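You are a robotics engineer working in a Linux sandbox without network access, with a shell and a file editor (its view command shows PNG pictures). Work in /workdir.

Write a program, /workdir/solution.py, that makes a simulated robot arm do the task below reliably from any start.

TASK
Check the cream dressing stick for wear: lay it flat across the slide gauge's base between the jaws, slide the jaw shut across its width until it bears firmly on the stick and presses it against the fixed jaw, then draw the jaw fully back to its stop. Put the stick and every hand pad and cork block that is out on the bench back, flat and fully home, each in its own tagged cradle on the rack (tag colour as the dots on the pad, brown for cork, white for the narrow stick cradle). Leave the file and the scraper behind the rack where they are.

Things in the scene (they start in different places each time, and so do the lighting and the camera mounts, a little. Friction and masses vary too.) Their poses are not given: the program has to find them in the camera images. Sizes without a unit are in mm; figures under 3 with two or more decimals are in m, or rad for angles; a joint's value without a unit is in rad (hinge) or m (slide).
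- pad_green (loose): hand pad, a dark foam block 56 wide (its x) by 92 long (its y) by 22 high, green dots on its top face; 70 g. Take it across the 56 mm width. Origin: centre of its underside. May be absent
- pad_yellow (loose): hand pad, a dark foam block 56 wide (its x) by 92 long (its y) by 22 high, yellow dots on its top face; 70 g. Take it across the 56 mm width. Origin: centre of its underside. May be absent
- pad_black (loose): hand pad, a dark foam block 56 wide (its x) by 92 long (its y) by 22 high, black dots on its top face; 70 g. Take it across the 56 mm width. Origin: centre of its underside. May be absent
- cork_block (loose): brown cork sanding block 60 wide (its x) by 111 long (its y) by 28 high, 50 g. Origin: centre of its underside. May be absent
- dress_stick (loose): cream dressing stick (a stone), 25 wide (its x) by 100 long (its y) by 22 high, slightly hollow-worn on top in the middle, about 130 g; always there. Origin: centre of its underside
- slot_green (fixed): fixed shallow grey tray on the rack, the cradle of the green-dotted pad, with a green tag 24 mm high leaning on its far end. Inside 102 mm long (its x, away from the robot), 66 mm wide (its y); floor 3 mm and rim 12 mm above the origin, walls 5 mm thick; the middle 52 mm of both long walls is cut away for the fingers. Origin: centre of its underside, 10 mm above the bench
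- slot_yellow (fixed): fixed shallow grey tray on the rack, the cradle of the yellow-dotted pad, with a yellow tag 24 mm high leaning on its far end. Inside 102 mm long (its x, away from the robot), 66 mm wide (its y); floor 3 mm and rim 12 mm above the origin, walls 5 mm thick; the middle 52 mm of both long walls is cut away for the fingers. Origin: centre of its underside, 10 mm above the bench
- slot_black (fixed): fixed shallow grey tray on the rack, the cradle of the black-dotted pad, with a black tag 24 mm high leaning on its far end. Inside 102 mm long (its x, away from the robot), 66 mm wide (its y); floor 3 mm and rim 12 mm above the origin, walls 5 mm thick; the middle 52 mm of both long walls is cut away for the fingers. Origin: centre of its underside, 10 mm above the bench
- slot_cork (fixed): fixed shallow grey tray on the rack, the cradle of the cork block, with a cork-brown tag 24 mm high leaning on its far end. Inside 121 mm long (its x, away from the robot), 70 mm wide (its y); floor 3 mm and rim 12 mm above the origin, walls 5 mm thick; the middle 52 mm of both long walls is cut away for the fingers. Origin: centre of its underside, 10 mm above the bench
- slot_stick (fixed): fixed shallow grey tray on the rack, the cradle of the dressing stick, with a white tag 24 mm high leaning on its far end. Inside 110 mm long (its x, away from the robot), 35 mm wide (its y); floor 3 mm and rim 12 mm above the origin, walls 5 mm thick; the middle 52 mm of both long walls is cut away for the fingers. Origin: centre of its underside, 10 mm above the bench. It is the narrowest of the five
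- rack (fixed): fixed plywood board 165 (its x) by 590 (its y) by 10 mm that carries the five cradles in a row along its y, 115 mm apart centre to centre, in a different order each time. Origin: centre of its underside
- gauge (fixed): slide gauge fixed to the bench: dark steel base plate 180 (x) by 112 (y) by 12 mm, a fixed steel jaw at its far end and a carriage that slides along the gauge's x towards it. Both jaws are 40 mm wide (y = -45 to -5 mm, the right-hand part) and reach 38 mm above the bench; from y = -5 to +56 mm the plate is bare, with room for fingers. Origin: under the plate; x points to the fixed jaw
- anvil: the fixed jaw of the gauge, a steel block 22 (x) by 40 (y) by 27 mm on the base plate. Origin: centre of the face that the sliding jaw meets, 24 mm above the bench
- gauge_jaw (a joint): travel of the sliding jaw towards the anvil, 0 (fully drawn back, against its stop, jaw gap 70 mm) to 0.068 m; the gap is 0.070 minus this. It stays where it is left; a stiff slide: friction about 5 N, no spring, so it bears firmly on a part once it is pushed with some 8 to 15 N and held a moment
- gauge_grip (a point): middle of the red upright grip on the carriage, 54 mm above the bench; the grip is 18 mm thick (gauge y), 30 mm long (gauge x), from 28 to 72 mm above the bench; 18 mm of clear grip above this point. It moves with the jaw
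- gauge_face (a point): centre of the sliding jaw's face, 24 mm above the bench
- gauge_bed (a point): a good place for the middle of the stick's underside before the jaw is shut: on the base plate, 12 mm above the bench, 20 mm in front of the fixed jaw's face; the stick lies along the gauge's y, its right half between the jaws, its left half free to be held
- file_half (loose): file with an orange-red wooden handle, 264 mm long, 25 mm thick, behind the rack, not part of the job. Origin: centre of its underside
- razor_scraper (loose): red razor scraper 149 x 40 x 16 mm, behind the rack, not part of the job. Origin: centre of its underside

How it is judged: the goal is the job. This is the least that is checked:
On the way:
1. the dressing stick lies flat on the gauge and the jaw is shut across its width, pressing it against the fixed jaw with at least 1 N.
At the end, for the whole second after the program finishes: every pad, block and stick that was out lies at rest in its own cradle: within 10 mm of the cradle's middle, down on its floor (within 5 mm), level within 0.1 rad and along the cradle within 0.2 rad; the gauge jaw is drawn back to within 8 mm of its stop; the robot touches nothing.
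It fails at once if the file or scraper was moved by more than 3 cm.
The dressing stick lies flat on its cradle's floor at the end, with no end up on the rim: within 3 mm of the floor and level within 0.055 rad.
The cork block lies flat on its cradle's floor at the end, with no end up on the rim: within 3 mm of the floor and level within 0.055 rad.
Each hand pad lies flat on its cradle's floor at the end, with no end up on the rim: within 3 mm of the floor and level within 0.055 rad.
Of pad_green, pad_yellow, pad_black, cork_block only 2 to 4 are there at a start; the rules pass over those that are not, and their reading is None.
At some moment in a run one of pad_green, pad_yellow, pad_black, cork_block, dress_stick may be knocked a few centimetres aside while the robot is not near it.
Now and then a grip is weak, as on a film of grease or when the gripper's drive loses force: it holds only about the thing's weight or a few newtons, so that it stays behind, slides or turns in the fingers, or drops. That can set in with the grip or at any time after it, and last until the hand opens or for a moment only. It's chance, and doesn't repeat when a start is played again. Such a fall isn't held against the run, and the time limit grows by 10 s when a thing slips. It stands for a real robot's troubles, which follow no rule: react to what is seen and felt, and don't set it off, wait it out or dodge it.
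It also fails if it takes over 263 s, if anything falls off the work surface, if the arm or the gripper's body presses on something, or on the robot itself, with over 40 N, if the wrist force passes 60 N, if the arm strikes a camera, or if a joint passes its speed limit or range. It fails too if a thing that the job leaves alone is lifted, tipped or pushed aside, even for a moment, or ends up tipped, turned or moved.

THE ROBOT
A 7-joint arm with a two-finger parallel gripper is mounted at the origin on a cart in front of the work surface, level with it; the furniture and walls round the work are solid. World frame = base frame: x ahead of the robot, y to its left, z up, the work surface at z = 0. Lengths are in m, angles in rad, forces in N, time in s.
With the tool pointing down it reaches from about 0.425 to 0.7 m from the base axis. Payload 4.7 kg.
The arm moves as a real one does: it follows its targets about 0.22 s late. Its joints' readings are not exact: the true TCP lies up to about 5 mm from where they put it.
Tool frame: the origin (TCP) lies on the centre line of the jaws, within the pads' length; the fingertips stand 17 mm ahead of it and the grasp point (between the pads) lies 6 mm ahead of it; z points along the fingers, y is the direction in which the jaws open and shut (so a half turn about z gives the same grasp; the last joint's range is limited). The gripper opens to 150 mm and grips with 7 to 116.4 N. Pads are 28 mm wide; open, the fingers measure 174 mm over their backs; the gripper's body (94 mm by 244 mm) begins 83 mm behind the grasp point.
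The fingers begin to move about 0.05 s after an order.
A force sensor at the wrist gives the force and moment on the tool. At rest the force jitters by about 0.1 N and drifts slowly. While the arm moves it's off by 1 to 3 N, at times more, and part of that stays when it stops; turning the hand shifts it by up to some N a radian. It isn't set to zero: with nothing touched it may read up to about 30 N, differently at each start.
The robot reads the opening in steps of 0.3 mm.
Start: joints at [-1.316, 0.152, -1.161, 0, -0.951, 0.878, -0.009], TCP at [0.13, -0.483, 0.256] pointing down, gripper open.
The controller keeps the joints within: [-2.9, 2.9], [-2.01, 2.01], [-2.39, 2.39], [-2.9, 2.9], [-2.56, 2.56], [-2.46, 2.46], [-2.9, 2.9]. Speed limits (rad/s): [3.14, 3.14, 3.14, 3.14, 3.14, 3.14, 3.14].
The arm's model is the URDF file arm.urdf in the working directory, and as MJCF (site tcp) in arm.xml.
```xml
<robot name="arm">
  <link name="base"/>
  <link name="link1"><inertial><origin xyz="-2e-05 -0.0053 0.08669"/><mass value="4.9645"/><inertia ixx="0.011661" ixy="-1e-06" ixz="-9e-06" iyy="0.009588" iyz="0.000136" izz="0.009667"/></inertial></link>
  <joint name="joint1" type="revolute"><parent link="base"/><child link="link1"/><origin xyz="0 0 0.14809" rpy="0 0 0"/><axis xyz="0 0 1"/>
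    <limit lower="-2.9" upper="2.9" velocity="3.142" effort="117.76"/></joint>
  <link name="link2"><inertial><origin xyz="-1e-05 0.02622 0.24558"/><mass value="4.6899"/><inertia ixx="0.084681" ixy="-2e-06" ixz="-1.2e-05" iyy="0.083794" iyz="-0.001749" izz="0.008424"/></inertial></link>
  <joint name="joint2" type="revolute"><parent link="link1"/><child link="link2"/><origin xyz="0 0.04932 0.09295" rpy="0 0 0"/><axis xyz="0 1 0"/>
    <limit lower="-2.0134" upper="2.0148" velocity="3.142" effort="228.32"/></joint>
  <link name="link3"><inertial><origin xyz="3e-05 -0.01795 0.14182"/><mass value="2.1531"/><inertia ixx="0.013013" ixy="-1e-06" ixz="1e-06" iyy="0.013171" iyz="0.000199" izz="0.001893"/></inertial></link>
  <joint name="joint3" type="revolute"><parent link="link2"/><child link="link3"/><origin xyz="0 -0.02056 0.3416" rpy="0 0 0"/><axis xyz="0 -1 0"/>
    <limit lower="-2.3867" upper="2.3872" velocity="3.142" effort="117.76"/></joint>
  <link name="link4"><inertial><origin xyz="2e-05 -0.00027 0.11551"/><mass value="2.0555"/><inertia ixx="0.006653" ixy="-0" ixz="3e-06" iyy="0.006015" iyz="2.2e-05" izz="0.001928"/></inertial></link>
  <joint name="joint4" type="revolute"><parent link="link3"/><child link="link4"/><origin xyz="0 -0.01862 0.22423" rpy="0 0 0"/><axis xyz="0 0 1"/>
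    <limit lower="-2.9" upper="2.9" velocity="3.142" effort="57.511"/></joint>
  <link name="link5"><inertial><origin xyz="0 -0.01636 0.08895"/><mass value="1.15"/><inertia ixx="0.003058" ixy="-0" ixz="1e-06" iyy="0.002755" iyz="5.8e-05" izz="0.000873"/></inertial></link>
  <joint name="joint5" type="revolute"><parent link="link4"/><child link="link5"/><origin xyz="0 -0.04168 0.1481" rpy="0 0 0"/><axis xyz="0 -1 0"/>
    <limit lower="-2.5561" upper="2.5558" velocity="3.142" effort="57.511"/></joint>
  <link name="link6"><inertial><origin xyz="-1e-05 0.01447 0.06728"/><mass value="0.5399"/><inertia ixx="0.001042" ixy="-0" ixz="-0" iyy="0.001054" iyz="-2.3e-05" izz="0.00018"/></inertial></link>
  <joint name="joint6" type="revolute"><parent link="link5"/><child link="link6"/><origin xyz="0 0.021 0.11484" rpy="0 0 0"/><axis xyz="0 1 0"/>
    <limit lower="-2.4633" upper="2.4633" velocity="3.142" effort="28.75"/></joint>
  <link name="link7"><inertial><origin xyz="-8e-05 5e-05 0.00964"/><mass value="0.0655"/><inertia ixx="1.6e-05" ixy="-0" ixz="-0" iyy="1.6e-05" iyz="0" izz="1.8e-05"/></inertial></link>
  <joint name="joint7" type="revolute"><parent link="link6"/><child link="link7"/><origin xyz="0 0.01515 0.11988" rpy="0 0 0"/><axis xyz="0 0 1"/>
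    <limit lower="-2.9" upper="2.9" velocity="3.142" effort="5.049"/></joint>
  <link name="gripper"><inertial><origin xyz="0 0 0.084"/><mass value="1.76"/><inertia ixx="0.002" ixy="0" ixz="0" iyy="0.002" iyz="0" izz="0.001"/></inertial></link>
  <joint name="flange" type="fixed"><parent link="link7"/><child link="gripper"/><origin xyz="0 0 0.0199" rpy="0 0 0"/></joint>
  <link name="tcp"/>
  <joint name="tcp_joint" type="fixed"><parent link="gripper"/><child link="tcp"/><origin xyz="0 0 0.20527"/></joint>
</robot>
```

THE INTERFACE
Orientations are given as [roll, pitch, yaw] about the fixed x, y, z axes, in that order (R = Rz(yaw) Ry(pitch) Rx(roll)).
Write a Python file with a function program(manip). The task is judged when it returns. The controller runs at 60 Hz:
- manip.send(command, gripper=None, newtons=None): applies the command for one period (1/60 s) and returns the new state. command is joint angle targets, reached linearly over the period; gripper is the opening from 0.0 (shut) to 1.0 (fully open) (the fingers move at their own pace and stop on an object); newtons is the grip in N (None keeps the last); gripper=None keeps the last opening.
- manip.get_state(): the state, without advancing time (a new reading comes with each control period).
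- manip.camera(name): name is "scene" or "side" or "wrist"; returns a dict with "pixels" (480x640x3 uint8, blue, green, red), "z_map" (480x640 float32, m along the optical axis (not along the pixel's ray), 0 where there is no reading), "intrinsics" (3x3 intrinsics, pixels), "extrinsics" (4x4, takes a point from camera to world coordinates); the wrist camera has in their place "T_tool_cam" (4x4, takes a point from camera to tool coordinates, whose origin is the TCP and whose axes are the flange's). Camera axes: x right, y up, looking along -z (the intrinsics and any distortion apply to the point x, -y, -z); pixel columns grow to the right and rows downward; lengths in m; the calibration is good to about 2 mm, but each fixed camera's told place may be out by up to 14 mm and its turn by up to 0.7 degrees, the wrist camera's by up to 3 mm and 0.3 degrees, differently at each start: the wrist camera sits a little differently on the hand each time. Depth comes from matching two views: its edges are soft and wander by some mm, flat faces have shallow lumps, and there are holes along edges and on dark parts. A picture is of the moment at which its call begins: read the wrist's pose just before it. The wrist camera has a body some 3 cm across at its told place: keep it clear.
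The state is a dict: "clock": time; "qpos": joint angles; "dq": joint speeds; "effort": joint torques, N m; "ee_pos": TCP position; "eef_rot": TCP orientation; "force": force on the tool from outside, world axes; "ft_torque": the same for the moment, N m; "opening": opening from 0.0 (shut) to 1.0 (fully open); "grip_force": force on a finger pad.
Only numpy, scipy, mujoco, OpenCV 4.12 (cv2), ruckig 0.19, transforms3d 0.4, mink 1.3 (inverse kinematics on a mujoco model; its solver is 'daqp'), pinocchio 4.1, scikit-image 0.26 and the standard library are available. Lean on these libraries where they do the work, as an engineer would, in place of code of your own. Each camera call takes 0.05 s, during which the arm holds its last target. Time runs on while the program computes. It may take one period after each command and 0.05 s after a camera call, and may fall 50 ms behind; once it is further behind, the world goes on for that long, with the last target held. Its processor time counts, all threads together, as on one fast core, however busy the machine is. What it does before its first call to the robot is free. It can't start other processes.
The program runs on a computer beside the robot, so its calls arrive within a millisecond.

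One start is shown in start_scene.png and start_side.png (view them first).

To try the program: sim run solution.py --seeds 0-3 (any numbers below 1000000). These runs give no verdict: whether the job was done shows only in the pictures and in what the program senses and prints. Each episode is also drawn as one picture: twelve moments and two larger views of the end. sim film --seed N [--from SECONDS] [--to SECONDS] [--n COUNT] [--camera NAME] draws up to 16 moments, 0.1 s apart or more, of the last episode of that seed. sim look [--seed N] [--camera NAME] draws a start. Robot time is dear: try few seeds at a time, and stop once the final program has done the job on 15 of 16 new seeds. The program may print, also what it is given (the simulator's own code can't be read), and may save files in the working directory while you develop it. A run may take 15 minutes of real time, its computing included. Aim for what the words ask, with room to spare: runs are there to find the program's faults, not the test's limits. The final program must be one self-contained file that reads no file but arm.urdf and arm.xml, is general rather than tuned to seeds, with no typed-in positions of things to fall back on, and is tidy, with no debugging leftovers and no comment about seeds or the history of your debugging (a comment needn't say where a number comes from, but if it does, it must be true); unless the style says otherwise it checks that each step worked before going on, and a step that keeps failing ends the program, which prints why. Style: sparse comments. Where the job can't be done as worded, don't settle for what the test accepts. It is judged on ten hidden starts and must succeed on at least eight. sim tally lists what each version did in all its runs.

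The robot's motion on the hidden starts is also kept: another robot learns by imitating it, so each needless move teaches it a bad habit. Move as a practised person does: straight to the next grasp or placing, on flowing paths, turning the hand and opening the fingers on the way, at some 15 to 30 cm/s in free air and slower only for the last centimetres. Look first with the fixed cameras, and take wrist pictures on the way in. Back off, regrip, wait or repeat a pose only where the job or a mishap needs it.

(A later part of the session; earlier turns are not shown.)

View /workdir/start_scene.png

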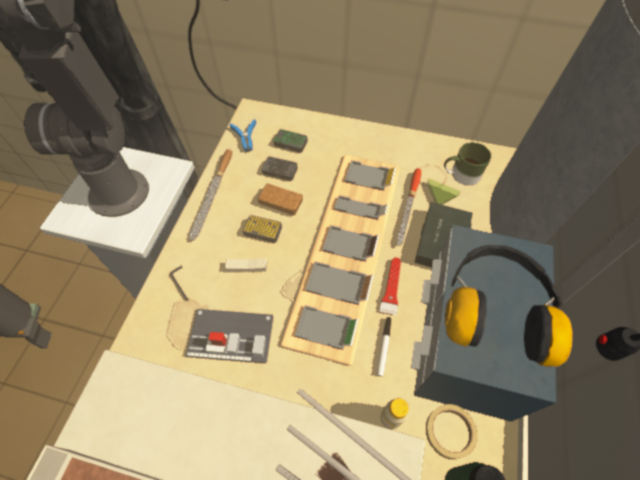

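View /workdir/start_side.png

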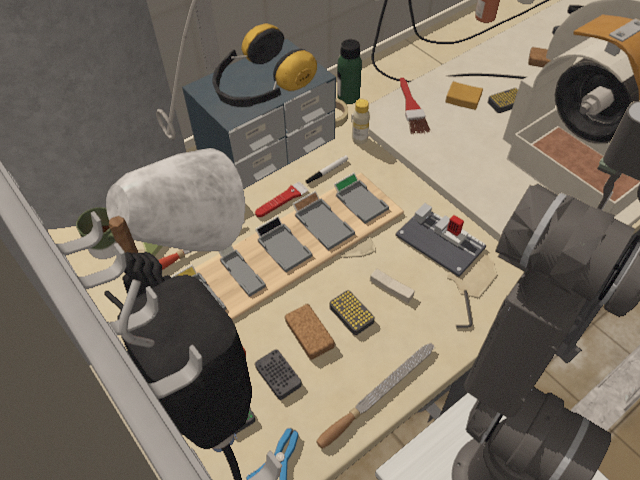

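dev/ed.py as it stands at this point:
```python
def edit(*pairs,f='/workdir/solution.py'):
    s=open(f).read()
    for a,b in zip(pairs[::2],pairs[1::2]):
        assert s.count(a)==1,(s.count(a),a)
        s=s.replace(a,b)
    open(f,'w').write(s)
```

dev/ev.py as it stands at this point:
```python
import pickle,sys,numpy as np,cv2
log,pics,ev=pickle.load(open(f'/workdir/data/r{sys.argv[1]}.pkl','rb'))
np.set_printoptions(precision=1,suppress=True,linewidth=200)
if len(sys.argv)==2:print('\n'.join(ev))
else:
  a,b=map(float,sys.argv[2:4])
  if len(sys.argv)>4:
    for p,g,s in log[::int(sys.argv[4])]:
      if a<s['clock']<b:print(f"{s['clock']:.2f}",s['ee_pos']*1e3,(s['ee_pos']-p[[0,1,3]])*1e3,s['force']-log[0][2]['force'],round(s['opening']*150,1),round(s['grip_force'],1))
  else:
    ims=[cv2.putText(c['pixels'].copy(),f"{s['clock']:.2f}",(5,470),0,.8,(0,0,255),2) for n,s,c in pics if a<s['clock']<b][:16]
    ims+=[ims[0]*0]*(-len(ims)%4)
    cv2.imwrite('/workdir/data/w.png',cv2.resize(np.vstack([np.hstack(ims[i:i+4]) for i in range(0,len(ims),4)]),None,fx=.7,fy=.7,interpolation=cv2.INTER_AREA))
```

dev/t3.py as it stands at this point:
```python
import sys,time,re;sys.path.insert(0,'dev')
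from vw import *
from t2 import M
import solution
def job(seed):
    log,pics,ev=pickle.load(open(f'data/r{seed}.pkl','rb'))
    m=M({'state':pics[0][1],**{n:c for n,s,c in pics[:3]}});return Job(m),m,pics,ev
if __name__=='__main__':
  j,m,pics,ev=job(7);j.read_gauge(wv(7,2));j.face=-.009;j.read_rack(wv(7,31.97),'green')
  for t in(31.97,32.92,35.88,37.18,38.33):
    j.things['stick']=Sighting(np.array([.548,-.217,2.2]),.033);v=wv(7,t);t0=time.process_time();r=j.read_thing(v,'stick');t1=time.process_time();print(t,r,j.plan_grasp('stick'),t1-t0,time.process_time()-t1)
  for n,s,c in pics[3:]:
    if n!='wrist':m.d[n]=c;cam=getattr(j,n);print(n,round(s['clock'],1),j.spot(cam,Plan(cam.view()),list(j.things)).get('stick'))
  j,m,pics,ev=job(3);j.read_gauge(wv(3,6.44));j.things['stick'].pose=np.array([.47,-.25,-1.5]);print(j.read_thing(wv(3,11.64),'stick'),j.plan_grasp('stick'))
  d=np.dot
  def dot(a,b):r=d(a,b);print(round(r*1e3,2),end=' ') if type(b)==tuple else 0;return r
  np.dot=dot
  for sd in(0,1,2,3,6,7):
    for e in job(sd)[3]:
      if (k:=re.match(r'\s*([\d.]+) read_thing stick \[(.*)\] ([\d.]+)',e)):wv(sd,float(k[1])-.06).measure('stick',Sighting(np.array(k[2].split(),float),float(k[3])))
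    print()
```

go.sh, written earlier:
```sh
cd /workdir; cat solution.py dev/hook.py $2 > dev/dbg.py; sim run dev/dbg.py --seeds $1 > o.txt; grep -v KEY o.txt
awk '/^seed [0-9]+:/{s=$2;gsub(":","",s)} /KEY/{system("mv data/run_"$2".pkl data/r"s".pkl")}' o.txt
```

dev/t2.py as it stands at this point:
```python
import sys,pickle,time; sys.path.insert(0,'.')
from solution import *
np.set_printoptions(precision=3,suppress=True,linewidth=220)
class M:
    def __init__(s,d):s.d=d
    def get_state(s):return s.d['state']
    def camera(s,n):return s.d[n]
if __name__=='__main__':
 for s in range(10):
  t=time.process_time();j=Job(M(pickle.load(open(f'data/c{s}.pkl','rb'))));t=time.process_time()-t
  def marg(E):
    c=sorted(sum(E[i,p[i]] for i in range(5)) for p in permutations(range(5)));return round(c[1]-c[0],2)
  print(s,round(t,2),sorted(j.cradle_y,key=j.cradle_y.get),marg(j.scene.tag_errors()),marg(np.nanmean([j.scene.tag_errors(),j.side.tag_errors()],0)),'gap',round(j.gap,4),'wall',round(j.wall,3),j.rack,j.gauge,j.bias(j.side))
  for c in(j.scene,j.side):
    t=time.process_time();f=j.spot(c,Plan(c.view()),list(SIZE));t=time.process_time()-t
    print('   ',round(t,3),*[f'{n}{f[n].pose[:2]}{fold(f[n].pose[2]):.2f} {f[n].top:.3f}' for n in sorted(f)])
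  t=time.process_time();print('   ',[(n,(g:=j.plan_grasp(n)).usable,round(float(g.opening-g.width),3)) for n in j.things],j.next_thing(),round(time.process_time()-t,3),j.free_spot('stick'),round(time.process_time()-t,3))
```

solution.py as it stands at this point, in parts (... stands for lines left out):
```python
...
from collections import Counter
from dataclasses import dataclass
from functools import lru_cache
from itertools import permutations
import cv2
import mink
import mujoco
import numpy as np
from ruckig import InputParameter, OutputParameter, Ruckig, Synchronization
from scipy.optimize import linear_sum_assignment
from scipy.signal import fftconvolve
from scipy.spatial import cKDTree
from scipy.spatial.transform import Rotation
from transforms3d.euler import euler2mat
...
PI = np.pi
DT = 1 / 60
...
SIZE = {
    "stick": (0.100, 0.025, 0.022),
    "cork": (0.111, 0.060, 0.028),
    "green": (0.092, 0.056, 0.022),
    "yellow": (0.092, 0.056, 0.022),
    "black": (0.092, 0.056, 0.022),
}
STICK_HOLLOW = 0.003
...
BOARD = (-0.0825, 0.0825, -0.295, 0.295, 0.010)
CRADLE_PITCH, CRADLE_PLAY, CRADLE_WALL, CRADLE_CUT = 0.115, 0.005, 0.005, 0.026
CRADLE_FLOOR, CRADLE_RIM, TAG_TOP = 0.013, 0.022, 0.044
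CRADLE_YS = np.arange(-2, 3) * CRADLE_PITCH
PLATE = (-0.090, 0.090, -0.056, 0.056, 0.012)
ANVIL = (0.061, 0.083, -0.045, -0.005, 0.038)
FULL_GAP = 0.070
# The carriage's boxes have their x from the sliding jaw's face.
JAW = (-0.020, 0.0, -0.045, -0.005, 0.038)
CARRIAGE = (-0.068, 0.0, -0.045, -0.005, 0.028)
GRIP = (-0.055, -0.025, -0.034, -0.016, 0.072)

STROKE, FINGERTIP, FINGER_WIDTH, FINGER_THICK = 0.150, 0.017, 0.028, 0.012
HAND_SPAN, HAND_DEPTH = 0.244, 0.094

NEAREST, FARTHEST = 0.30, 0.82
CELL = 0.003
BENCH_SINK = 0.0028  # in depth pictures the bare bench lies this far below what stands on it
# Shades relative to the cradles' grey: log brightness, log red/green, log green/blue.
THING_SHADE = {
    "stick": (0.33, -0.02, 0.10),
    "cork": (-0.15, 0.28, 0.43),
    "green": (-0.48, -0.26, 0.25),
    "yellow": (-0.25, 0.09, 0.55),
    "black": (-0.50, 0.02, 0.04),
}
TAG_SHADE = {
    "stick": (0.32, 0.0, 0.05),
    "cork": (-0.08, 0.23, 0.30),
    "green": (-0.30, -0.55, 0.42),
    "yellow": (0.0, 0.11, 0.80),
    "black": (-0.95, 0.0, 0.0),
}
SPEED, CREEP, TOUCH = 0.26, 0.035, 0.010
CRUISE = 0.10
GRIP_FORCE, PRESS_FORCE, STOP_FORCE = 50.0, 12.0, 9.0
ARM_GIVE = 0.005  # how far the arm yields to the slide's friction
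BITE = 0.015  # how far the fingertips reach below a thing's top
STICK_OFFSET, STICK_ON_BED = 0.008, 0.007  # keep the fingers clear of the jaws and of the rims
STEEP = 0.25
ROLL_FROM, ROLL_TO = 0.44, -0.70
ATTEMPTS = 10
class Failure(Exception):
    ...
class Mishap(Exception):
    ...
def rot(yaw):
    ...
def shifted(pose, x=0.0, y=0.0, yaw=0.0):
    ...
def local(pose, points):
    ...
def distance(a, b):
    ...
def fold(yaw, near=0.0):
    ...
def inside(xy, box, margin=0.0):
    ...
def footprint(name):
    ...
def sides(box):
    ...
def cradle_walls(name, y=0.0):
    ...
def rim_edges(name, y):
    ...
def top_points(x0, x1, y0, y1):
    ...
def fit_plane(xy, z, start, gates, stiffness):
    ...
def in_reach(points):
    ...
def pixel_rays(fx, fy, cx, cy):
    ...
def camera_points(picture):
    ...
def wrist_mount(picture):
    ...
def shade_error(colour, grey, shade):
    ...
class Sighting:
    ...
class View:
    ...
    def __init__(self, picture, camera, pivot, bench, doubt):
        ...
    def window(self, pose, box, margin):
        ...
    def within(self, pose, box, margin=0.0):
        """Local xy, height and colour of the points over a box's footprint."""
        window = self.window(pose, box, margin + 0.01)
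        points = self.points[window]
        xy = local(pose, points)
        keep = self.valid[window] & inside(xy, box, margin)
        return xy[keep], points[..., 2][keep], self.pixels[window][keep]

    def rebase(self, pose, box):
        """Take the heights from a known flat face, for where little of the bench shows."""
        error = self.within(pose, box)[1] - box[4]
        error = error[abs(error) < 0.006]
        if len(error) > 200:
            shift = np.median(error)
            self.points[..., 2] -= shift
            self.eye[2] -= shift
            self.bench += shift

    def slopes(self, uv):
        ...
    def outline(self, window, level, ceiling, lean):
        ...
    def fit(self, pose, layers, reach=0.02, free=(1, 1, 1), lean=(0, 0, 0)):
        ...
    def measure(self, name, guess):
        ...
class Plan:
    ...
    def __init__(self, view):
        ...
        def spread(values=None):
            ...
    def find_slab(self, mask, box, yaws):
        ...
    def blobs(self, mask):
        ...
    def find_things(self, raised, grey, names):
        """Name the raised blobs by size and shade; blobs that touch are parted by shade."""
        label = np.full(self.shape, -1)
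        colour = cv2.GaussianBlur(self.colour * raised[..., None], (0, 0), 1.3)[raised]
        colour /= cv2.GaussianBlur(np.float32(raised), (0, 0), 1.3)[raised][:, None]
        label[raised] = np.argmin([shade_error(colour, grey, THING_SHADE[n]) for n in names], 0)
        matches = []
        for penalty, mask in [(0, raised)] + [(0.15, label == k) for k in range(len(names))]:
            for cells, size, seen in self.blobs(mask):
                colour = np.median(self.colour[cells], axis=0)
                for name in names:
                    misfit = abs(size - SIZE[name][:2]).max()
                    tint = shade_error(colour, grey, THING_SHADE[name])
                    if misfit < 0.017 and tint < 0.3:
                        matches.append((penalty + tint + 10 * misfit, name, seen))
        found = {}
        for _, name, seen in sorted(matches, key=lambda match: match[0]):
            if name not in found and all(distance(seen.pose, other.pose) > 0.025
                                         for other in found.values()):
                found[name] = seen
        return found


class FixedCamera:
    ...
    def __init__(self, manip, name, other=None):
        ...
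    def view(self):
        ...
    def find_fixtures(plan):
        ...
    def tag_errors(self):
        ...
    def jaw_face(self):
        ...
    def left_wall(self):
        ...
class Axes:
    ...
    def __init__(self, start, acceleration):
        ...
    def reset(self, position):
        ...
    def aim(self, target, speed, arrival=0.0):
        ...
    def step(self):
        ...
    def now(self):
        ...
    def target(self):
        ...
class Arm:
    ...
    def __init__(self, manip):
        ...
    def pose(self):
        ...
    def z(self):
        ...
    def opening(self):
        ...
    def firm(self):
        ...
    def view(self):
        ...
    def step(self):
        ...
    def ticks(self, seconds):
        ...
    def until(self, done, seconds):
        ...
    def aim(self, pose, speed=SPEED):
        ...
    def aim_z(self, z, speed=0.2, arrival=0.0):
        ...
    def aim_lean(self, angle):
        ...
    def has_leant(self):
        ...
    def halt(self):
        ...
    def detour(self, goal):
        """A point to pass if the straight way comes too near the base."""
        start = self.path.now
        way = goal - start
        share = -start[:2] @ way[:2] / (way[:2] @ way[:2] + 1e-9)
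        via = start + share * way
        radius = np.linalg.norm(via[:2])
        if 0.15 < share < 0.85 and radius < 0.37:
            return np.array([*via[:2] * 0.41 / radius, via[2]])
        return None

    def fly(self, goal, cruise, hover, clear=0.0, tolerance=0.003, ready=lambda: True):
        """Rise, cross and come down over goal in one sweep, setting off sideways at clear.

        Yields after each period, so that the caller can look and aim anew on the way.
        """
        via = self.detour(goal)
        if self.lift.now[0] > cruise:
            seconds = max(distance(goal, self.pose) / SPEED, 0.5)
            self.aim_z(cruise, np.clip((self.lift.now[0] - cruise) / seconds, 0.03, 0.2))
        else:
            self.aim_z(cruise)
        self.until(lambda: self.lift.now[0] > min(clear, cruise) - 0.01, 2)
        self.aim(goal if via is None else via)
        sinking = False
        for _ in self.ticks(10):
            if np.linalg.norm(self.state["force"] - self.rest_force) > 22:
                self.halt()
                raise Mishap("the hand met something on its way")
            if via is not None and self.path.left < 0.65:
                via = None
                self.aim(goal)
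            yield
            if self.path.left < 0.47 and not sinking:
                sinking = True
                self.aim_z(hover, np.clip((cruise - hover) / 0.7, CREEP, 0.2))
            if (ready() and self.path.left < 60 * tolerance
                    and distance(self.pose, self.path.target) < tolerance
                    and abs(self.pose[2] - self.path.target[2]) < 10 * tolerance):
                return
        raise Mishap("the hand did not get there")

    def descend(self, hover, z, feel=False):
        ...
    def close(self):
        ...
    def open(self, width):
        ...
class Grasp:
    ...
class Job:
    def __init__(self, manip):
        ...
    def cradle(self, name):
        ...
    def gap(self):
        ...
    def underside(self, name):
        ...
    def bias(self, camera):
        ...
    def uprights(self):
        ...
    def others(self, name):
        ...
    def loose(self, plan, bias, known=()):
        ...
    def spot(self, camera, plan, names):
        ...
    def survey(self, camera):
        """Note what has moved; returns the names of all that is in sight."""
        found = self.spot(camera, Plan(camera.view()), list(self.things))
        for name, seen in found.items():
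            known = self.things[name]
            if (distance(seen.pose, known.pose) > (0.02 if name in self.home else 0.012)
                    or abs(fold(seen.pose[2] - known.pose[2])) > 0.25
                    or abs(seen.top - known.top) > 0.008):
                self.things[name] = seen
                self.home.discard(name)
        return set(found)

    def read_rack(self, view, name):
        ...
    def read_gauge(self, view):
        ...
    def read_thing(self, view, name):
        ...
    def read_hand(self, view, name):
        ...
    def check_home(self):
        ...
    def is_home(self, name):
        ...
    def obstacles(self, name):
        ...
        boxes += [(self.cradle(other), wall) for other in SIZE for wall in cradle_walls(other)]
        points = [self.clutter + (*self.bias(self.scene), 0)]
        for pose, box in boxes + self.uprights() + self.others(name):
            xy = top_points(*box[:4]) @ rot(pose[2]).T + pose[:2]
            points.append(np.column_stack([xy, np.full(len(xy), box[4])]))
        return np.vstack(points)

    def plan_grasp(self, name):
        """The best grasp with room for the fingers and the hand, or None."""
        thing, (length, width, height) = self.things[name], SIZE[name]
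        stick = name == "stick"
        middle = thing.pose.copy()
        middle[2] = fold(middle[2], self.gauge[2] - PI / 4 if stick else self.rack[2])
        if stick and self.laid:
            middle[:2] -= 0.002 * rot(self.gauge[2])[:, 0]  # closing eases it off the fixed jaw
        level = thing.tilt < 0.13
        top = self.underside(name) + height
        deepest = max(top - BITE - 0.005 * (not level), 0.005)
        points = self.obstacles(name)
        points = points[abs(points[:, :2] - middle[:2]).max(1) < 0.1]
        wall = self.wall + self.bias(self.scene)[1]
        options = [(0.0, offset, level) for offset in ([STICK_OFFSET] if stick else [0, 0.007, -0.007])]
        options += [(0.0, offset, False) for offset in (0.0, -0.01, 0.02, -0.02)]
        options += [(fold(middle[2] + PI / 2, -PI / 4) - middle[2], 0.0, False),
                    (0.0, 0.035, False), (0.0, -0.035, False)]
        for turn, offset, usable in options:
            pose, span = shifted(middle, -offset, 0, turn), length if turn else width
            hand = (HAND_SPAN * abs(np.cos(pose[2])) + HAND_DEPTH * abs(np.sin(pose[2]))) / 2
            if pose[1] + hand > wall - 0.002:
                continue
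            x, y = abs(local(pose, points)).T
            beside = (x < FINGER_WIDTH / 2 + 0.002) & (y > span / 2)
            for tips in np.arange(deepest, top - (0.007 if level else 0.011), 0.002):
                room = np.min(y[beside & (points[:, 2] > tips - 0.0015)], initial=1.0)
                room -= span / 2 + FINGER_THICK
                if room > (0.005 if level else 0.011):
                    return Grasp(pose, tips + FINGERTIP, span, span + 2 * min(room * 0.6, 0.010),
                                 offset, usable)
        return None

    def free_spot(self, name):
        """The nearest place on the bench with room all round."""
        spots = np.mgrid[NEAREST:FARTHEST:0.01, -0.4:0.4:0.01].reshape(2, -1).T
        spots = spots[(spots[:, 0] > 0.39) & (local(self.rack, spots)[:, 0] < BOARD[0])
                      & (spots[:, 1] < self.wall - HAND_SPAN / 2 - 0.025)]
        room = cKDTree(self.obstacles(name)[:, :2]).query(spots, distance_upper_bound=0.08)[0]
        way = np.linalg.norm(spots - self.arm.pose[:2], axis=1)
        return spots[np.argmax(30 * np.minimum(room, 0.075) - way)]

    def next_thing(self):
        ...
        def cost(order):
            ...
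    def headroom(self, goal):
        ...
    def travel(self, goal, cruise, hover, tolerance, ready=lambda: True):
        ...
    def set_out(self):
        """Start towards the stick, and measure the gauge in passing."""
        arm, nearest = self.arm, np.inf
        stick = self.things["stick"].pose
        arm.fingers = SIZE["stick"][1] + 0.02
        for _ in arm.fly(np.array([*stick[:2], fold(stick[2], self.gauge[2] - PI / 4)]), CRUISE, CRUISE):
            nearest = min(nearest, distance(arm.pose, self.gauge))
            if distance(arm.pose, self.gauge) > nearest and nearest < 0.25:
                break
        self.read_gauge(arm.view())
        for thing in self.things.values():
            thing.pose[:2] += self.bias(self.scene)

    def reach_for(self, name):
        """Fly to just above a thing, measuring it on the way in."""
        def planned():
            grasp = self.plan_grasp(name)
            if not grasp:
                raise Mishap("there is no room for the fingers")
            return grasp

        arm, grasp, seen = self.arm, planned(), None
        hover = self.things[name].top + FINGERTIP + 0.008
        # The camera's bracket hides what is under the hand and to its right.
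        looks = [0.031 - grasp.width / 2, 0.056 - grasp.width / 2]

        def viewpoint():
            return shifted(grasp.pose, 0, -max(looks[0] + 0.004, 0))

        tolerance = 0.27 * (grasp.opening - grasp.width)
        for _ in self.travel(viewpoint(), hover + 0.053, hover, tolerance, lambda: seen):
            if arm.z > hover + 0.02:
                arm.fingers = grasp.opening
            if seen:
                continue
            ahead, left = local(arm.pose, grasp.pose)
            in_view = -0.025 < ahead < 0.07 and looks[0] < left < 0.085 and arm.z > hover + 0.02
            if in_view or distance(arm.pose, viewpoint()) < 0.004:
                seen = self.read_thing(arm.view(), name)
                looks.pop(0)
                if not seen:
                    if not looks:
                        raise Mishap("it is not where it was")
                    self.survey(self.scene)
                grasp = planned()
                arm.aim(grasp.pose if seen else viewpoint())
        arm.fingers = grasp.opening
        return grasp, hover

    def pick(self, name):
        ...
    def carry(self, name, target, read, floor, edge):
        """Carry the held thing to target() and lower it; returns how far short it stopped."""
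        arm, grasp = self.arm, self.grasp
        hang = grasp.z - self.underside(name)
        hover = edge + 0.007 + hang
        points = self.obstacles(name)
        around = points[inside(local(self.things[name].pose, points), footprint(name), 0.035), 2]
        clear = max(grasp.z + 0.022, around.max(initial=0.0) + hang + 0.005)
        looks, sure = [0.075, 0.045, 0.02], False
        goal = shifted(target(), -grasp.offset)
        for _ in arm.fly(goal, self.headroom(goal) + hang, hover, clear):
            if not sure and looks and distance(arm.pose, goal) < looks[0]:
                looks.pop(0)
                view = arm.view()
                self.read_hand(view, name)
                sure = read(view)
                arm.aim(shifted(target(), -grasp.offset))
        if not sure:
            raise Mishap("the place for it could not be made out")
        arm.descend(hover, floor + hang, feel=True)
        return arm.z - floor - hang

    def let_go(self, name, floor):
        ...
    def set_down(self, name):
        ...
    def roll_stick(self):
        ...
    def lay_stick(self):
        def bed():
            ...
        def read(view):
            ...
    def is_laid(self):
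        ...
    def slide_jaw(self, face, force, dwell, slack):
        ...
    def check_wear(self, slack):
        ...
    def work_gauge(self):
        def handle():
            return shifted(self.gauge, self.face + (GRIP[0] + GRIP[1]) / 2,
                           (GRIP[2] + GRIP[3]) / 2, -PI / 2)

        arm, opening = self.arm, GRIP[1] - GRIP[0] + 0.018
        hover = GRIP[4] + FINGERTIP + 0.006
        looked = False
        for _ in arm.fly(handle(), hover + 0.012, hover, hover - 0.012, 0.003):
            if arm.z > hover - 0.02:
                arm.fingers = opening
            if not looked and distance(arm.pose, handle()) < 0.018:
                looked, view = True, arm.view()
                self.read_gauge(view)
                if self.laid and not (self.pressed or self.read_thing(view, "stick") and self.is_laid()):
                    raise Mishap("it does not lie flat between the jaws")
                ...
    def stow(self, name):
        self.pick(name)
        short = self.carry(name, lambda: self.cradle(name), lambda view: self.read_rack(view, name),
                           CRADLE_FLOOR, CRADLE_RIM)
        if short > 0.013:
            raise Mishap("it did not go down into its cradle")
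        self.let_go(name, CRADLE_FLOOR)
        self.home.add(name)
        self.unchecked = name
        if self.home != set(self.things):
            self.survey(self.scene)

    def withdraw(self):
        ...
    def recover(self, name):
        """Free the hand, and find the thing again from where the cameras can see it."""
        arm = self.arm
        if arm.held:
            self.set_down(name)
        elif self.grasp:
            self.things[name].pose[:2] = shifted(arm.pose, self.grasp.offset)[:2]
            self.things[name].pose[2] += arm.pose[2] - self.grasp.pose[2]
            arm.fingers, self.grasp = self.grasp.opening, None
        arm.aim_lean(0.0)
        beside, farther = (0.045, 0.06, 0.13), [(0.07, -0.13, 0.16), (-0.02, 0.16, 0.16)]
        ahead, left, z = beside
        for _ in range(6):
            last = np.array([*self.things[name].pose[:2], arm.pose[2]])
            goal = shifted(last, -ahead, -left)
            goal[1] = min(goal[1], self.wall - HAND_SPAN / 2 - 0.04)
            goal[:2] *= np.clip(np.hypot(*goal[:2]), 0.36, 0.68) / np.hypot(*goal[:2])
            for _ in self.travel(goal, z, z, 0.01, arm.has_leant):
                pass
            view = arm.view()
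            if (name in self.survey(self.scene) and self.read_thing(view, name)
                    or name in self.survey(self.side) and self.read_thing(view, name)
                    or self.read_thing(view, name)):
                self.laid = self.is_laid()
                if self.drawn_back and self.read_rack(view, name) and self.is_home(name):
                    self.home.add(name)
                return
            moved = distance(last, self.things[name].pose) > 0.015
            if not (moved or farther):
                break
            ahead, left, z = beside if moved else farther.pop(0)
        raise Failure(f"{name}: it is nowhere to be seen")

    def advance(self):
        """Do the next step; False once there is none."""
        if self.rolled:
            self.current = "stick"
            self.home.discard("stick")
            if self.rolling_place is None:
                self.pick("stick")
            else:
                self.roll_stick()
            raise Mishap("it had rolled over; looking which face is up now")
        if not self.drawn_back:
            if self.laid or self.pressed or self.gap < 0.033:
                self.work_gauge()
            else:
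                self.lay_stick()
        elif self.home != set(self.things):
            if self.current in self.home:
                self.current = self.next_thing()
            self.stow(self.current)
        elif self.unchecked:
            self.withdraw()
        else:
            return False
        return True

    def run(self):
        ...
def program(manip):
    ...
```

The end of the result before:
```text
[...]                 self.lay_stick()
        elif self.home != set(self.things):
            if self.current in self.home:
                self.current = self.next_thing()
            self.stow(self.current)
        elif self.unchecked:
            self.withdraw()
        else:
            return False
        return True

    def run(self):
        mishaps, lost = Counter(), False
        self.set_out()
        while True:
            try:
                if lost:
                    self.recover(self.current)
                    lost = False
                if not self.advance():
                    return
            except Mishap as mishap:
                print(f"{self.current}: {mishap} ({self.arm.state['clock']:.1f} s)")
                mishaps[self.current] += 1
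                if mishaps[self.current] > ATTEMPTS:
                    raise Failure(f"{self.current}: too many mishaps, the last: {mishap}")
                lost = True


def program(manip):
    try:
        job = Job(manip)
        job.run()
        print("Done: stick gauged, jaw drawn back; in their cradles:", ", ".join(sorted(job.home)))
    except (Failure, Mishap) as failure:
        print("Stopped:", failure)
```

```bash
cd /workdir; python3 - <<'E'
import sys;sys.path.insert(0,'dev')
from ed import edit
edit('''                self.aim_z(hover, np.clip((cruise - hover) / 0.7, CREEP, 0.2))
''','''                self.aim_z(hover, np.clip((cruise - hover) / 0.7, CREEP, 0.2))
            elif sinking and distance(self.path.now, self.path.target) > 0.055:
                sinking = False
                self.aim_z(cruise)
''',
"hover = self.things[name].top + FINGERTIP + 0.008",'hover = max(self.things[name].top + 0.008, SIZE["cork"][2] + 0.005) + FINGERTIP',
"hover + 0.053","hover + 0.05",
'''            if (distance(seen.pose, known.pose) > (0.02 if name in self.home else 0.012)
                    or abs(fold(seen.pose[2] - known.pose[2])) > 0.25
                    or abs(seen.top - known.top) > 0.008):
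''','''            change = max(distance(seen.pose, known.pose) / 0.012, abs(seen.top - known.top) / 0.008,
                         abs(fold(seen.pose[2] - known.pose[2])) / 0.25)
            if change > (1.6 if name in self.home else 1):
''',
"(0.07, -0.13, 0.16), (-0.02, 0.16, 0.16)","(0.07, -0.13, 0.14), (-0.02, 0.16, 0.14)",
"spots[:, 0] > 0.39)","spots[:, 0] > INNER_REACH)","radius < 0.37","radius < INNER_REACH - 0.02","* 0.41 / radius","* (INNER_REACH + 0.02) / radius",
'''            goal[:2] *= np.clip(np.hypot(*goal[:2]), 0.36, 0.68) / np.hypot(*goal[:2])
''','''            radius = np.hypot(*goal[:2])
            goal[:2] *= np.clip(radius, INNER_REACH - 0.03, OUTER_REACH) / radius
''',
"NEAREST, FARTHEST = 0.30, 0.82\n","NEAREST, FARTHEST = 0.30, 0.82  # the ring round the base that is searched\n",
"HAND_SPAN, HAND_DEPTH = 0.244, 0.094\n","HAND_SPAN, HAND_DEPTH = 0.244, 0.094\nINNER_REACH, OUTER_REACH = 0.39, 0.68\n",
'''        for _ in arm.fly(np.array([*stick[:2], fold(stick[2], self.gauge[2] - PI / 4)]), CRUISE, CRUISE):
''','''        goal = np.array([*stick[:2], fold(stick[2], self.gauge[2] - PI / 4)])
        for _ in arm.fly(goal, CRUISE, CRUISE):
''',
'''                if self.laid and not (self.pressed or self.read_thing(view, "stick") and self.is_laid()):
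''','''                due = self.laid and not self.pressed
                if due and not (self.read_thing(view, "stick") and self.is_laid()):
''')
src=open('solution.py').read().replace("                    if misfit < 0.017 and","                    if misfit<.025 and tint<.42 and not penalty:print(f'{name}:{misfit*1e3:.0f}/{tint:.2f}/{len(cells[0])*CELL**2/size.prod():.2f}',end=' ')\n                    if misfit < 0.017 and")
from t2 import M
import pickle
ns={'__name__':'solution'};exec(src,ns)
for s in range(10):ns['Job'](M(pickle.load(open(f'data/c{s}.pkl','rb'))));print()
E
bash dev/go.sh 100-103
```

```text
stick:5/0.09/1.00 cork:12/0.01/1.00 cork:18/0.34/1.02 yellow:4/0.06/1.02 yellow:4/0.39/1.01 black:4/0.07/1.01 
stick:6/0.15/1.01 yellow:25/0.39/1.01 black:25/0.35/1.01 black:4/0.04/1.01 green:3/0.03/1.02 
green:7/0.11/1.02 yellow:8/0.18/1.01 stick:7/0.08/0.99 black:2/0.10/1.01 cork:11/0.14/1.00 
yellow:6/0.16/1.00 cork:13/0.11/1.01 stick:3/0.09/0.95 green:3/0.08/1.02 
black:9/0.09/1.01 yellow:5/0.08/1.00 green:4/0.08/1.02 cork:7/0.06/1.01 yellow:24/0.40/1.01 stick:4/0.12/0.95 
green:6/0.05/1.02 black:3/0.04/1.03 stick:4/0.15/0.98 
cork:20/0.37/1.01 yellow:5/0.07/1.01 stick:1/0.03/0.99 green:2/0.08/1.01 
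stick:6/0.11/0.93 yellow:7/0.14/1.00 yellow:3/0.41/1.03 black:3/0.11/1.03 
green:3/0.12/1.02 black:0/0.05/1.01 stick:2/0.10/0.95 yellow:4/0.05/1.02 
cork:8/0.11/0.99 stick:5/0.04/0.94 green:4/0.12/1.02 cork:24/0.42/1.02 yellow:5/0.14/1.02 black:5/0.06/1.01 
seed 100: ran (40.99 s, 0.11 s of it while the program computed)
  peaks (forces smoothed over 0.04 s; joint_speed as a share of its limit): {'wrist_N': 29.12, 'joint_speed': 0.36}
  printed:
    Done: stick gauged, jaw drawn back; in their cradles: black, green, stick
seed 101: ran (42.53 s, 0.18 s of it while the program computed)
  peaks (forces smoothed over 0.04 s; joint_speed as a share of its limit): {'wrist_N': 26.63, 'joint_speed': 0.28}
  printed:
    Done: stick gauged, jaw drawn back; in their cradles: black, green, stick
seed 102: ran (53.1 s, 0.33 s of it while the program computed)
  peaks (forces smoothed over 0.04 s; joint_speed as a share of its limit): {'wrist_N': 27.7, 'joint_speed': 0.27}
  printed:
    black: the grip is weak; gripping again
    Done: stick gauged, jaw drawn back; in their cradles: black, cork, green, stick
seed 103: ran (59.58 s, 0.16 s of it while the program computed)
  peaks (forces smoothed over 0.04 s; joint_speed as a share of its limit): {'wrist_N': 28.29, 'joint_speed': 0.42}
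  printed:
    stick: the grip is weak; gripping again
    green: a finger landed on something (27.3 s)
    Done: stick gauged, jaw drawn back; in their cradles: black, cork, green, stick, yellow
seed 100 drawn, picture: /workdir/pics/film_28_100.png
seed 101 drawn, picture: /workdir/pics/film_28_101.png
seed 102 drawn, picture: /workdir/pics/film_28_102.png
seed 103 drawn, picture: /workdir/pics/film_28_103.png
4 run
```

```bash
cd /workdir; python3 dev/ev.py 103 | awk '$1>23 && $1<33'; python3 dev/ev.py 103 26.0 27.6 3; for s in 100 101 102 103; do python3 dev/ev.py $s | grep -e is_home -e slide_jaw -e None$ -e False.*gap| grep -v 'read_thing.*\]'; done; python3 dev/ev.py 103 24 30
```

View /workdir/data/w.png

```text
 24.26 carry stick short 0.0003 err [ 0.     -0.0002 -0.0001]
 24.48 survey scene ['black', 'green']
 25.69 read_rack True stick [ 0.6598 -0.2442  0.0404] floor 0.0122 bench -0.0010
 25.69 read_thing stick [ 0.66   -0.2439  0.0337] 0.0350 0.0047 None
 25.69 is_home stick True [0.2 0.2] -0.0067 dz 0.0000 tilt 0.0047
 26.29 read_thing green [ 0.4276 -0.13   -3.1289] 0.0213 0.0053 None
 28.54 survey scene ['black', 'cork', 'green', 'stick', 'yellow']
 28.54 read_thing green [ 0.4277 -0.1301 -3.0917] 0.0211 0.0065 None
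 28.54 read_rack False green [ 0.6552 -0.1293  0.0404] floor 0.0000 bench -0.0016
 28.62 read_thing green [ 0.4282 -0.1306 -3.1065] 0.0211 0.0076 None
 30.98 close True 0.0562 [ 0.4214 -0.1304  0.0359] 0.0248
 32.58 read_hand 0.0070
 32.58 read_rack True green [ 0.6556 -0.1297  0.0433] floor 0.0121 bench -0.0010
26.02 [ 492.8 -176.   106.3] [ 45.6 -23.1   8.2] [-0.4  0.3  0.6] 76.1 0.0
26.07 [ 481.9 -171.4  106.4] [ 41.4 -22.9  10.1] [-1.1  0.5  0.7] 76.1 0.0
26.12 [ 471.1 -166.6  106.3] [ 35.7 -22.1  12.7] [-2.8  1.6  1.3] 76.1 0.0
26.18 [ 462.2 -162.1  105.6] [ 30.5 -21.   15.4] [-0.2  0.8  2.8] 76.1 0.0
26.23 [ 454.7 -157.9  104.4] [ 25.2 -18.9  17.8] [-0.   0.3  2.2] 76.1 0.0
26.32 [ 442.9 -150.1  100. ] [ 14.5 -12.3  17. ] [ 0.3 -0.4  1.1] 76.1 0.0
26.38 [ 438.8 -147.    97.4] [10.8 -9.6 18.2] [-0.8  1.   1. ] 76.1 0.0
26.43 [ 436.5 -144.7   94.9] [ 8.6 -7.3 19.3] [0.4 0.1 2. ] 76.1 0.0
26.48 [ 434.4 -142.6   91.5] [ 6.5 -5.3 19.5] [-0.3 -0.1  1.5] 76.1 0.0
26.52 [ 431.6 -140.4   87. ] [ 3.7 -3.5 18.7] [-0.4  0.   0.9] 76.1 0.0
26.57 [ 429.5 -138.6   82.5] [ 1.7 -3.  17.8] [-0.5  0.9 -0.1] 76.1 0.0
26.62 [ 428.9 -137.7   78.9] [ 1.2 -3.6 17.7] [-0.4  1.3  0.6] 76.1 0.0
26.68 [ 429.3 -137.3   75.9] [ 1.6 -4.9 18.3] [-0.1  0.9  0.9] 76.1 0.0
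26.73 [ 429.5 -136.5   72.7] [ 1.8 -5.5 18.5] [-0.   0.8  2. ] 76.1 0.0
26.77 [ 429.4 -135.3   68.8] [ 1.7 -5.1 17.4] [0.8 0.6 1.7] 76.1 0.0
26.82 [ 428.8 -133.9   64.6] [ 1.2 -3.9 15.1] [-0.  -0.3  1.1] 76.1 0.0
26.88 [ 428.4 -132.6   60.6] [ 0.8 -2.6 12.2] [-0.1 -0.3  0.5] 76.1 0.0
26.93 [ 428.1 -131.6   57.2] [ 0.5 -1.6  9.3] [ 0.7  0.4 -0. ] 76.1 0.0
26.98 [ 427.9 -131.    54.4] [ 0.3 -0.9  7. ] [ 0.4 -0.   0.8] 76.1 0.0
27.02 [ 427.8 -130.5   52.3] [ 0.2 -0.5  5.9] [ 0.4 -0.1  0.4] 76.1 0.0
27.07 [ 427.8 -130.3   50.7] [ 0.2 -0.2  6. ] [0.4 0.2 0.1] 76.1 0.0
27.12 [ 427.9 -130.1   49.4] [ 0.3 -0.1  7. ] [ 0.3 -0.2  0.9] 76.1 0.0
27.18 [ 428.  -130.1   48.1] [ 0.4 -0.1  8.1] [ 0.5 -0.4  1.4] 76.1 0.0
27.23 [ 428.  -130.    46.4] [ 0.4 -0.   8.9] [ 0.4 -0.4  1.1] 76.1 0.0
27.27 [ 428.  -130.    44.5] [0.4 0.  9.5] [ 0.5 -0.7  1.2] 76.1 0.0
27.32 [ 428.  -130.3   44.2] [ 0.4 -0.3 -0.4] [-2.5 -1.4 19.5] 76.1 9.5
27.38 [ 428.  -130.7   44. ] [ 0.4 -0.7 -0.8] [-4.1 -0.5 27.7] 76.1 13.6
27.43 [ 428.  -131.3   44. ] [ 0.4 -1.3 -1.9] [-3.5 -0.7 26.6] 76.1 13.1
27.48 [ 427.9 -132.1   44. ] [ 0.3 -2.1 -4.1] [-2.9 -0.7 25.2] 76.1 12.1
27.52 [ 427.8 -133.1   44. ] [ 0.2 -3.1 -7.9] [-1.6 -0.8 22.6] 76.1 11.0
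27.57 [ 427.8 -134.1   43.9] [  0.2  -4.1 -13.5] [-0.6 -4.3 20. ] 76.1 9.9
 14.57 slide_jaw gap 0.0253 True [14.1786 -3.8673 -0.7517]
 16.27 slide_jaw gap 0.0706 True [-11.1901  -5.2318   0.5147]
 24.49 is_home stick True [0.6 0.4] -0.0012 dz -0.0001 tilt 0.0013
 32.34 is_home black True [-1.  -0.4] -0.0024 dz -0.0014 tilt 0.0013
 39.52 is_home green True [0.4 0.3] -0.0033 dz -0.0012 tilt 0.0105
 14.70 slide_jaw gap 0.0257 True [12.9394 -5.2297 -0.9599]
 16.73 slide_jaw gap 0.0706 True [-10.6095  -0.3565   2.998 ]
 25.58 is_home stick True [1.2 0.5] 0.0021 dz -0.0005 tilt 0.0080
 33.65 is_home green True [-0.3  0. ] 0.0049 dz -0.0013 tilt 0.0070
 40.97 is_home black True [-0.   0.6] -0.0014 dz -0.0016 tilt 0.0025
 14.82 slide_jaw gap 0.0255 True [13.9778 -4.9364 -1.2356]
 16.48 slide_jaw gap 0.0706 True [-10.7541  -6.5166   0.1185]
 26.28 is_home stick True [0.6 0.4] -0.0052 dz -0.0001 tilt 0.0046
 34.53 is_home green True [-1.  0.] -0.0001 dz -0.0013 tilt 0.0086
 35.08 read_thing cork None
 42.18 is_home cork True [-0.8  0.6] -0.0059 dz -0.0000 tilt 0.0096
 51.47 is_home black True [ 0.8 -0.1] 0.0061 dz -0.0020 tilt 0.0083
 15.78 slide_jaw gap 0.0248 True [12.0521 -8.3427 -1.3827]
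 17.44 slide_jaw gap 0.0706 True [-11.42    -2.5807   2.9958]
 25.69 is_home stick True [0.2 0.2] -0.0067 dz 0.0000 tilt 0.0047
 35.66 is_home green True [-1.9  0.3] 0.0005 dz -0.0017 tilt 0.0111
 43.21 is_home cork True [-0.9  0.4] -0.0044 dz 0.0001 tilt 0.0115
 50.54 is_home black True [-0.4 -0.6] -0.0128 dz -0.0015 tilt 0.0048
 58.11 is_home yellow True [0.  0.3] 0.0004 dz -0.0013 tilt 0.0009
```

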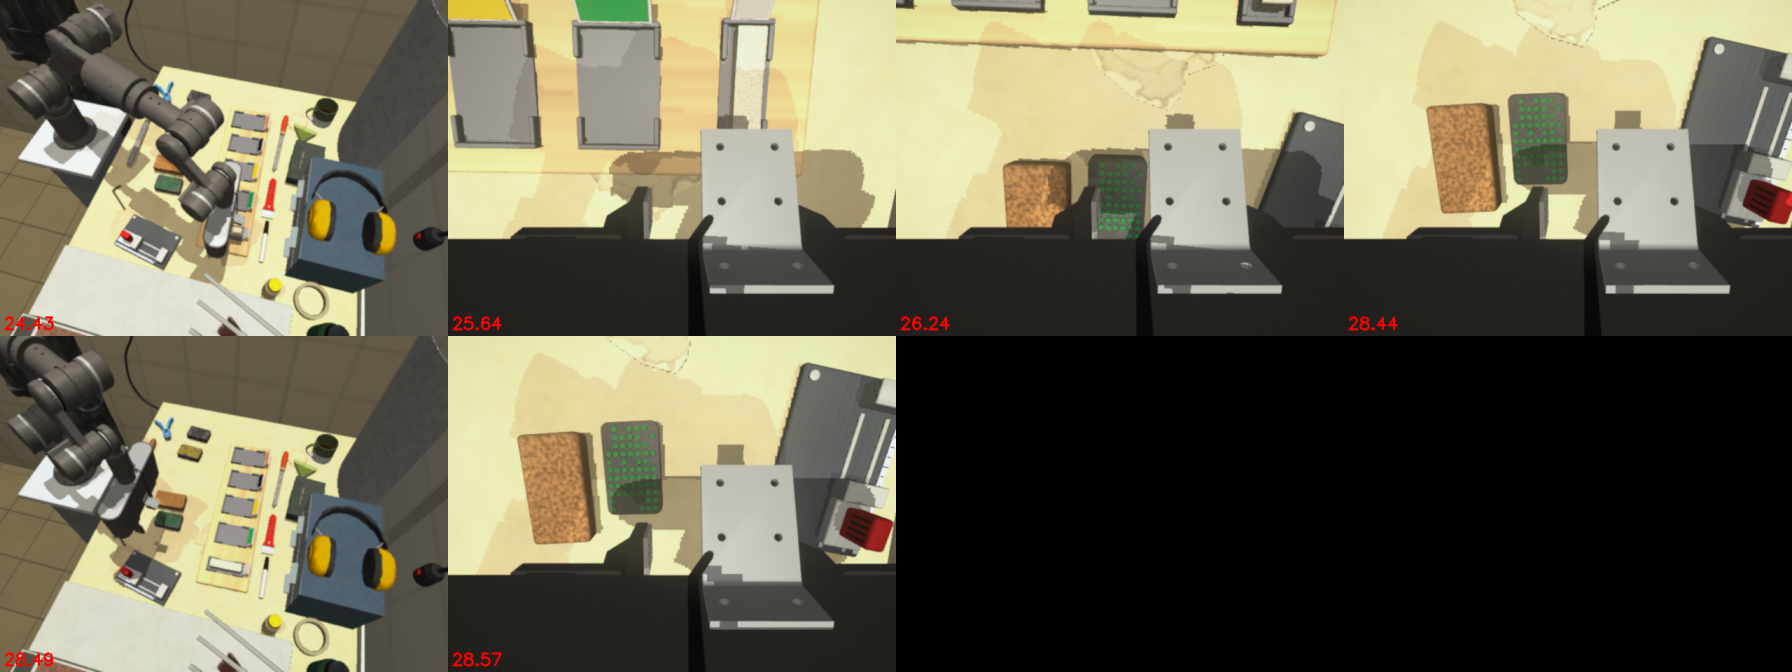

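```bash
cd /workdir; python3 - <<'E'
import sys;sys.path.insert(0,'dev')
from ed import edit
edit("misfit = abs(size - SIZE[name][:2]).max()","misfit = abs(size - CELL - SIZE[name][:2]).max()",
'''    def rebase(self''','''    def tops_near(self, pose, box):
        """Points on the level faces that stand close round a box."""
        window = self.window(pose, box, 0.035)
        points = self.points[window]
        if not points.size:
            return np.zeros((0, 3))
        xy, z = local(pose, points), points[..., 2]
        level = cv2.morphologyEx(z, cv2.MORPH_GRADIENT, np.ones((5, 5), np.uint8)) < 0.005
        return points[level & (z > 0.008) & (z < box[4] + 0.02) & ~inside(xy, box, 0.006)][::3]

    def rebase(self''',
"def plan_grasp(self, name):","def plan_grasp(self, name, view=None):",
'''        points = points[abs(points[:, :2] - middle[:2]).max(1) < 0.1]
''','''        points = points[abs(points[:, :2] - middle[:2]).max(1) < 0.1]
        if view:
            points = np.vstack([points, view.tops_near(thing.pose, (*footprint(name)[:4], top))])
''',
'''        def planned():
            grasp = self.plan_grasp(name)''','''        def planned(view=None):
            grasp = self.plan_grasp(name, view)''',
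'''                seen = self.read_thing(arm.view(), name)
''','''                view = arm.view()
                seen = self.read_thing(view, name)
''',"                grasp = planned()\n","                grasp = planned(view if seen else None)\n",
'''        if self.home != set(self.things):
            self.survey(self.scene)
''','''        out = self.things.keys() - self.home
        if out and out - self.survey(self.scene):
            self.survey(self.side)
''')
from t3 import *
j,m,pics,ev=job(103);j.read_gauge(wv(103,2));v=wv(103,26.24);j.read_thing(v,'green');print(j.plan_grasp('green'),j.plan_grasp('green',v),sep='\n')
for sd in(100,101,102,103,0,2):
    j,m,pics,ev=job(sd);j.read_gauge(wv(sd,2));o=[]
    for e in ev:
      if (k:=re.match(r'\s*([\d.]+) read_thing (\w+) \[(.*)\] ([\d.]+)',e)) and float(k[3].split()[0])<.55:
        v=wv(sd,float(k[1])-.06);j.things={k[2]:Sighting(np.array(k[3].split(),float),float(k[4]))};j.face=-.009;j.laid=float(k[4])>.033;g=j.plan_grasp(k[2],v);o.append(f'{k[1]} {k[2]} {g.usable} {g.offset} {(g.opening-g.width)*1e3:.0f} {g.z*1e3:.0f}|')
    print(sd,*o)
E
python3 dev/ev.py 102 | awk '$1<1 || $1>33 && $1<38'; python3 dev/ev.py 102 33 37
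```

View /workdir/data/w.png

```text
Grasp(pose=array([ 0.428, -0.13 ,  0.013]), z=np.float64(0.024), width=0.056, opening=0.076, offset=0, usable=np.True_)
Grasp(pose=array([ 0.428, -0.13 ,  0.013]), z=np.float64(0.024), width=0.056, opening=np.float64(0.06514782116180234), offset=0, usable=np.True_)
100 3.08 stick True 0.008 20 24| 10.89 stick True 0.008 20 37| 17.68 stick True 0.008 20 37| 24.99 black True 0 20 24| 33.01 green True 0 20 24|
101 3.40 stick True 0.008 20 24| 11.48 stick True 0.008 20 37| 18.12 stick True 0.008 20 37| 26.45 green True 0 20 24| 34.55 black True 0 20 24|
102 3.50 stick True 0.008 20 24| 11.55 stick True 0.008 20 37| 17.87 stick True 0.008 20 37| 26.75 green True 0 20 24| 35.83 cork True 0 20 31| 42.73 black True 0 20 24|
103 3.14 stick True 0.008 20 24| 12.56 stick True 0.008 20 37| 18.82 stick True 0.008 20 37| 26.29 green True 0 9 24| 28.54 green True 0 8 24| 28.62 green True 0 8 24| 36.29 cork True 0 20 31| 43.79 black True 0 20 24| 51.19 yellow True 0 20 24|
0 3.81 stick True 0.008 20 24| 11.97 stick True 0.008 20 37| 18.12 stick True 0.008 20 37| 25.98 cork True 0 20 30| 30.48 cork True 0 20 30| 30.56 cork True 0 20 30| 40.17 yellow True 0 20 24| 47.09 black True 0 20 24|
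2 3.01 stick True 0.008 20 24| 10.53 stick True 0.008 20 37| 16.71 stick True 0.008 20 37| 24.02 cork True 0 20 31| 31.64 green True 0 20 24| 39.83 yellow True 0 20 24| 46.64 black True 0 20 24|
  0.32 start [ 0.4283 -0.329   0.0316] 0.0310 {'black': array([ 0.4292,  0.0712, -3.1343]), 'green': array([0.4475, 0.2826, 2.9646]), 'cork': array([ 0.4083, -0.1299, -3.0312]), 'stick': array([0.4301, 0.1799, 2.9842])}
 33.10 carry green short 0.0017 err [-0.      0.      0.0001]
 33.32 survey scene ['cork', 'stick']
 34.53 read_rack True green [ 0.644  -0.2296 -0.0181] floor 0.0124 bench -0.0043
 34.53 read_thing green [ 0.643  -0.2295 -0.0183] 0.0337 0.0086 None
 34.53 is_home green True [-1.  0.] -0.0001 dz -0.0013 tilt 0.0086
 35.08 read_thing cork None
 35.13 survey scene ['green']
 35.83 read_thing cork [ 0.4335 -0.1069 -2.9973] 0.0291 0.0123 None
 37.57 close True 0.0602 [ 0.4335 -0.1069  0.1446] 0.0316
```

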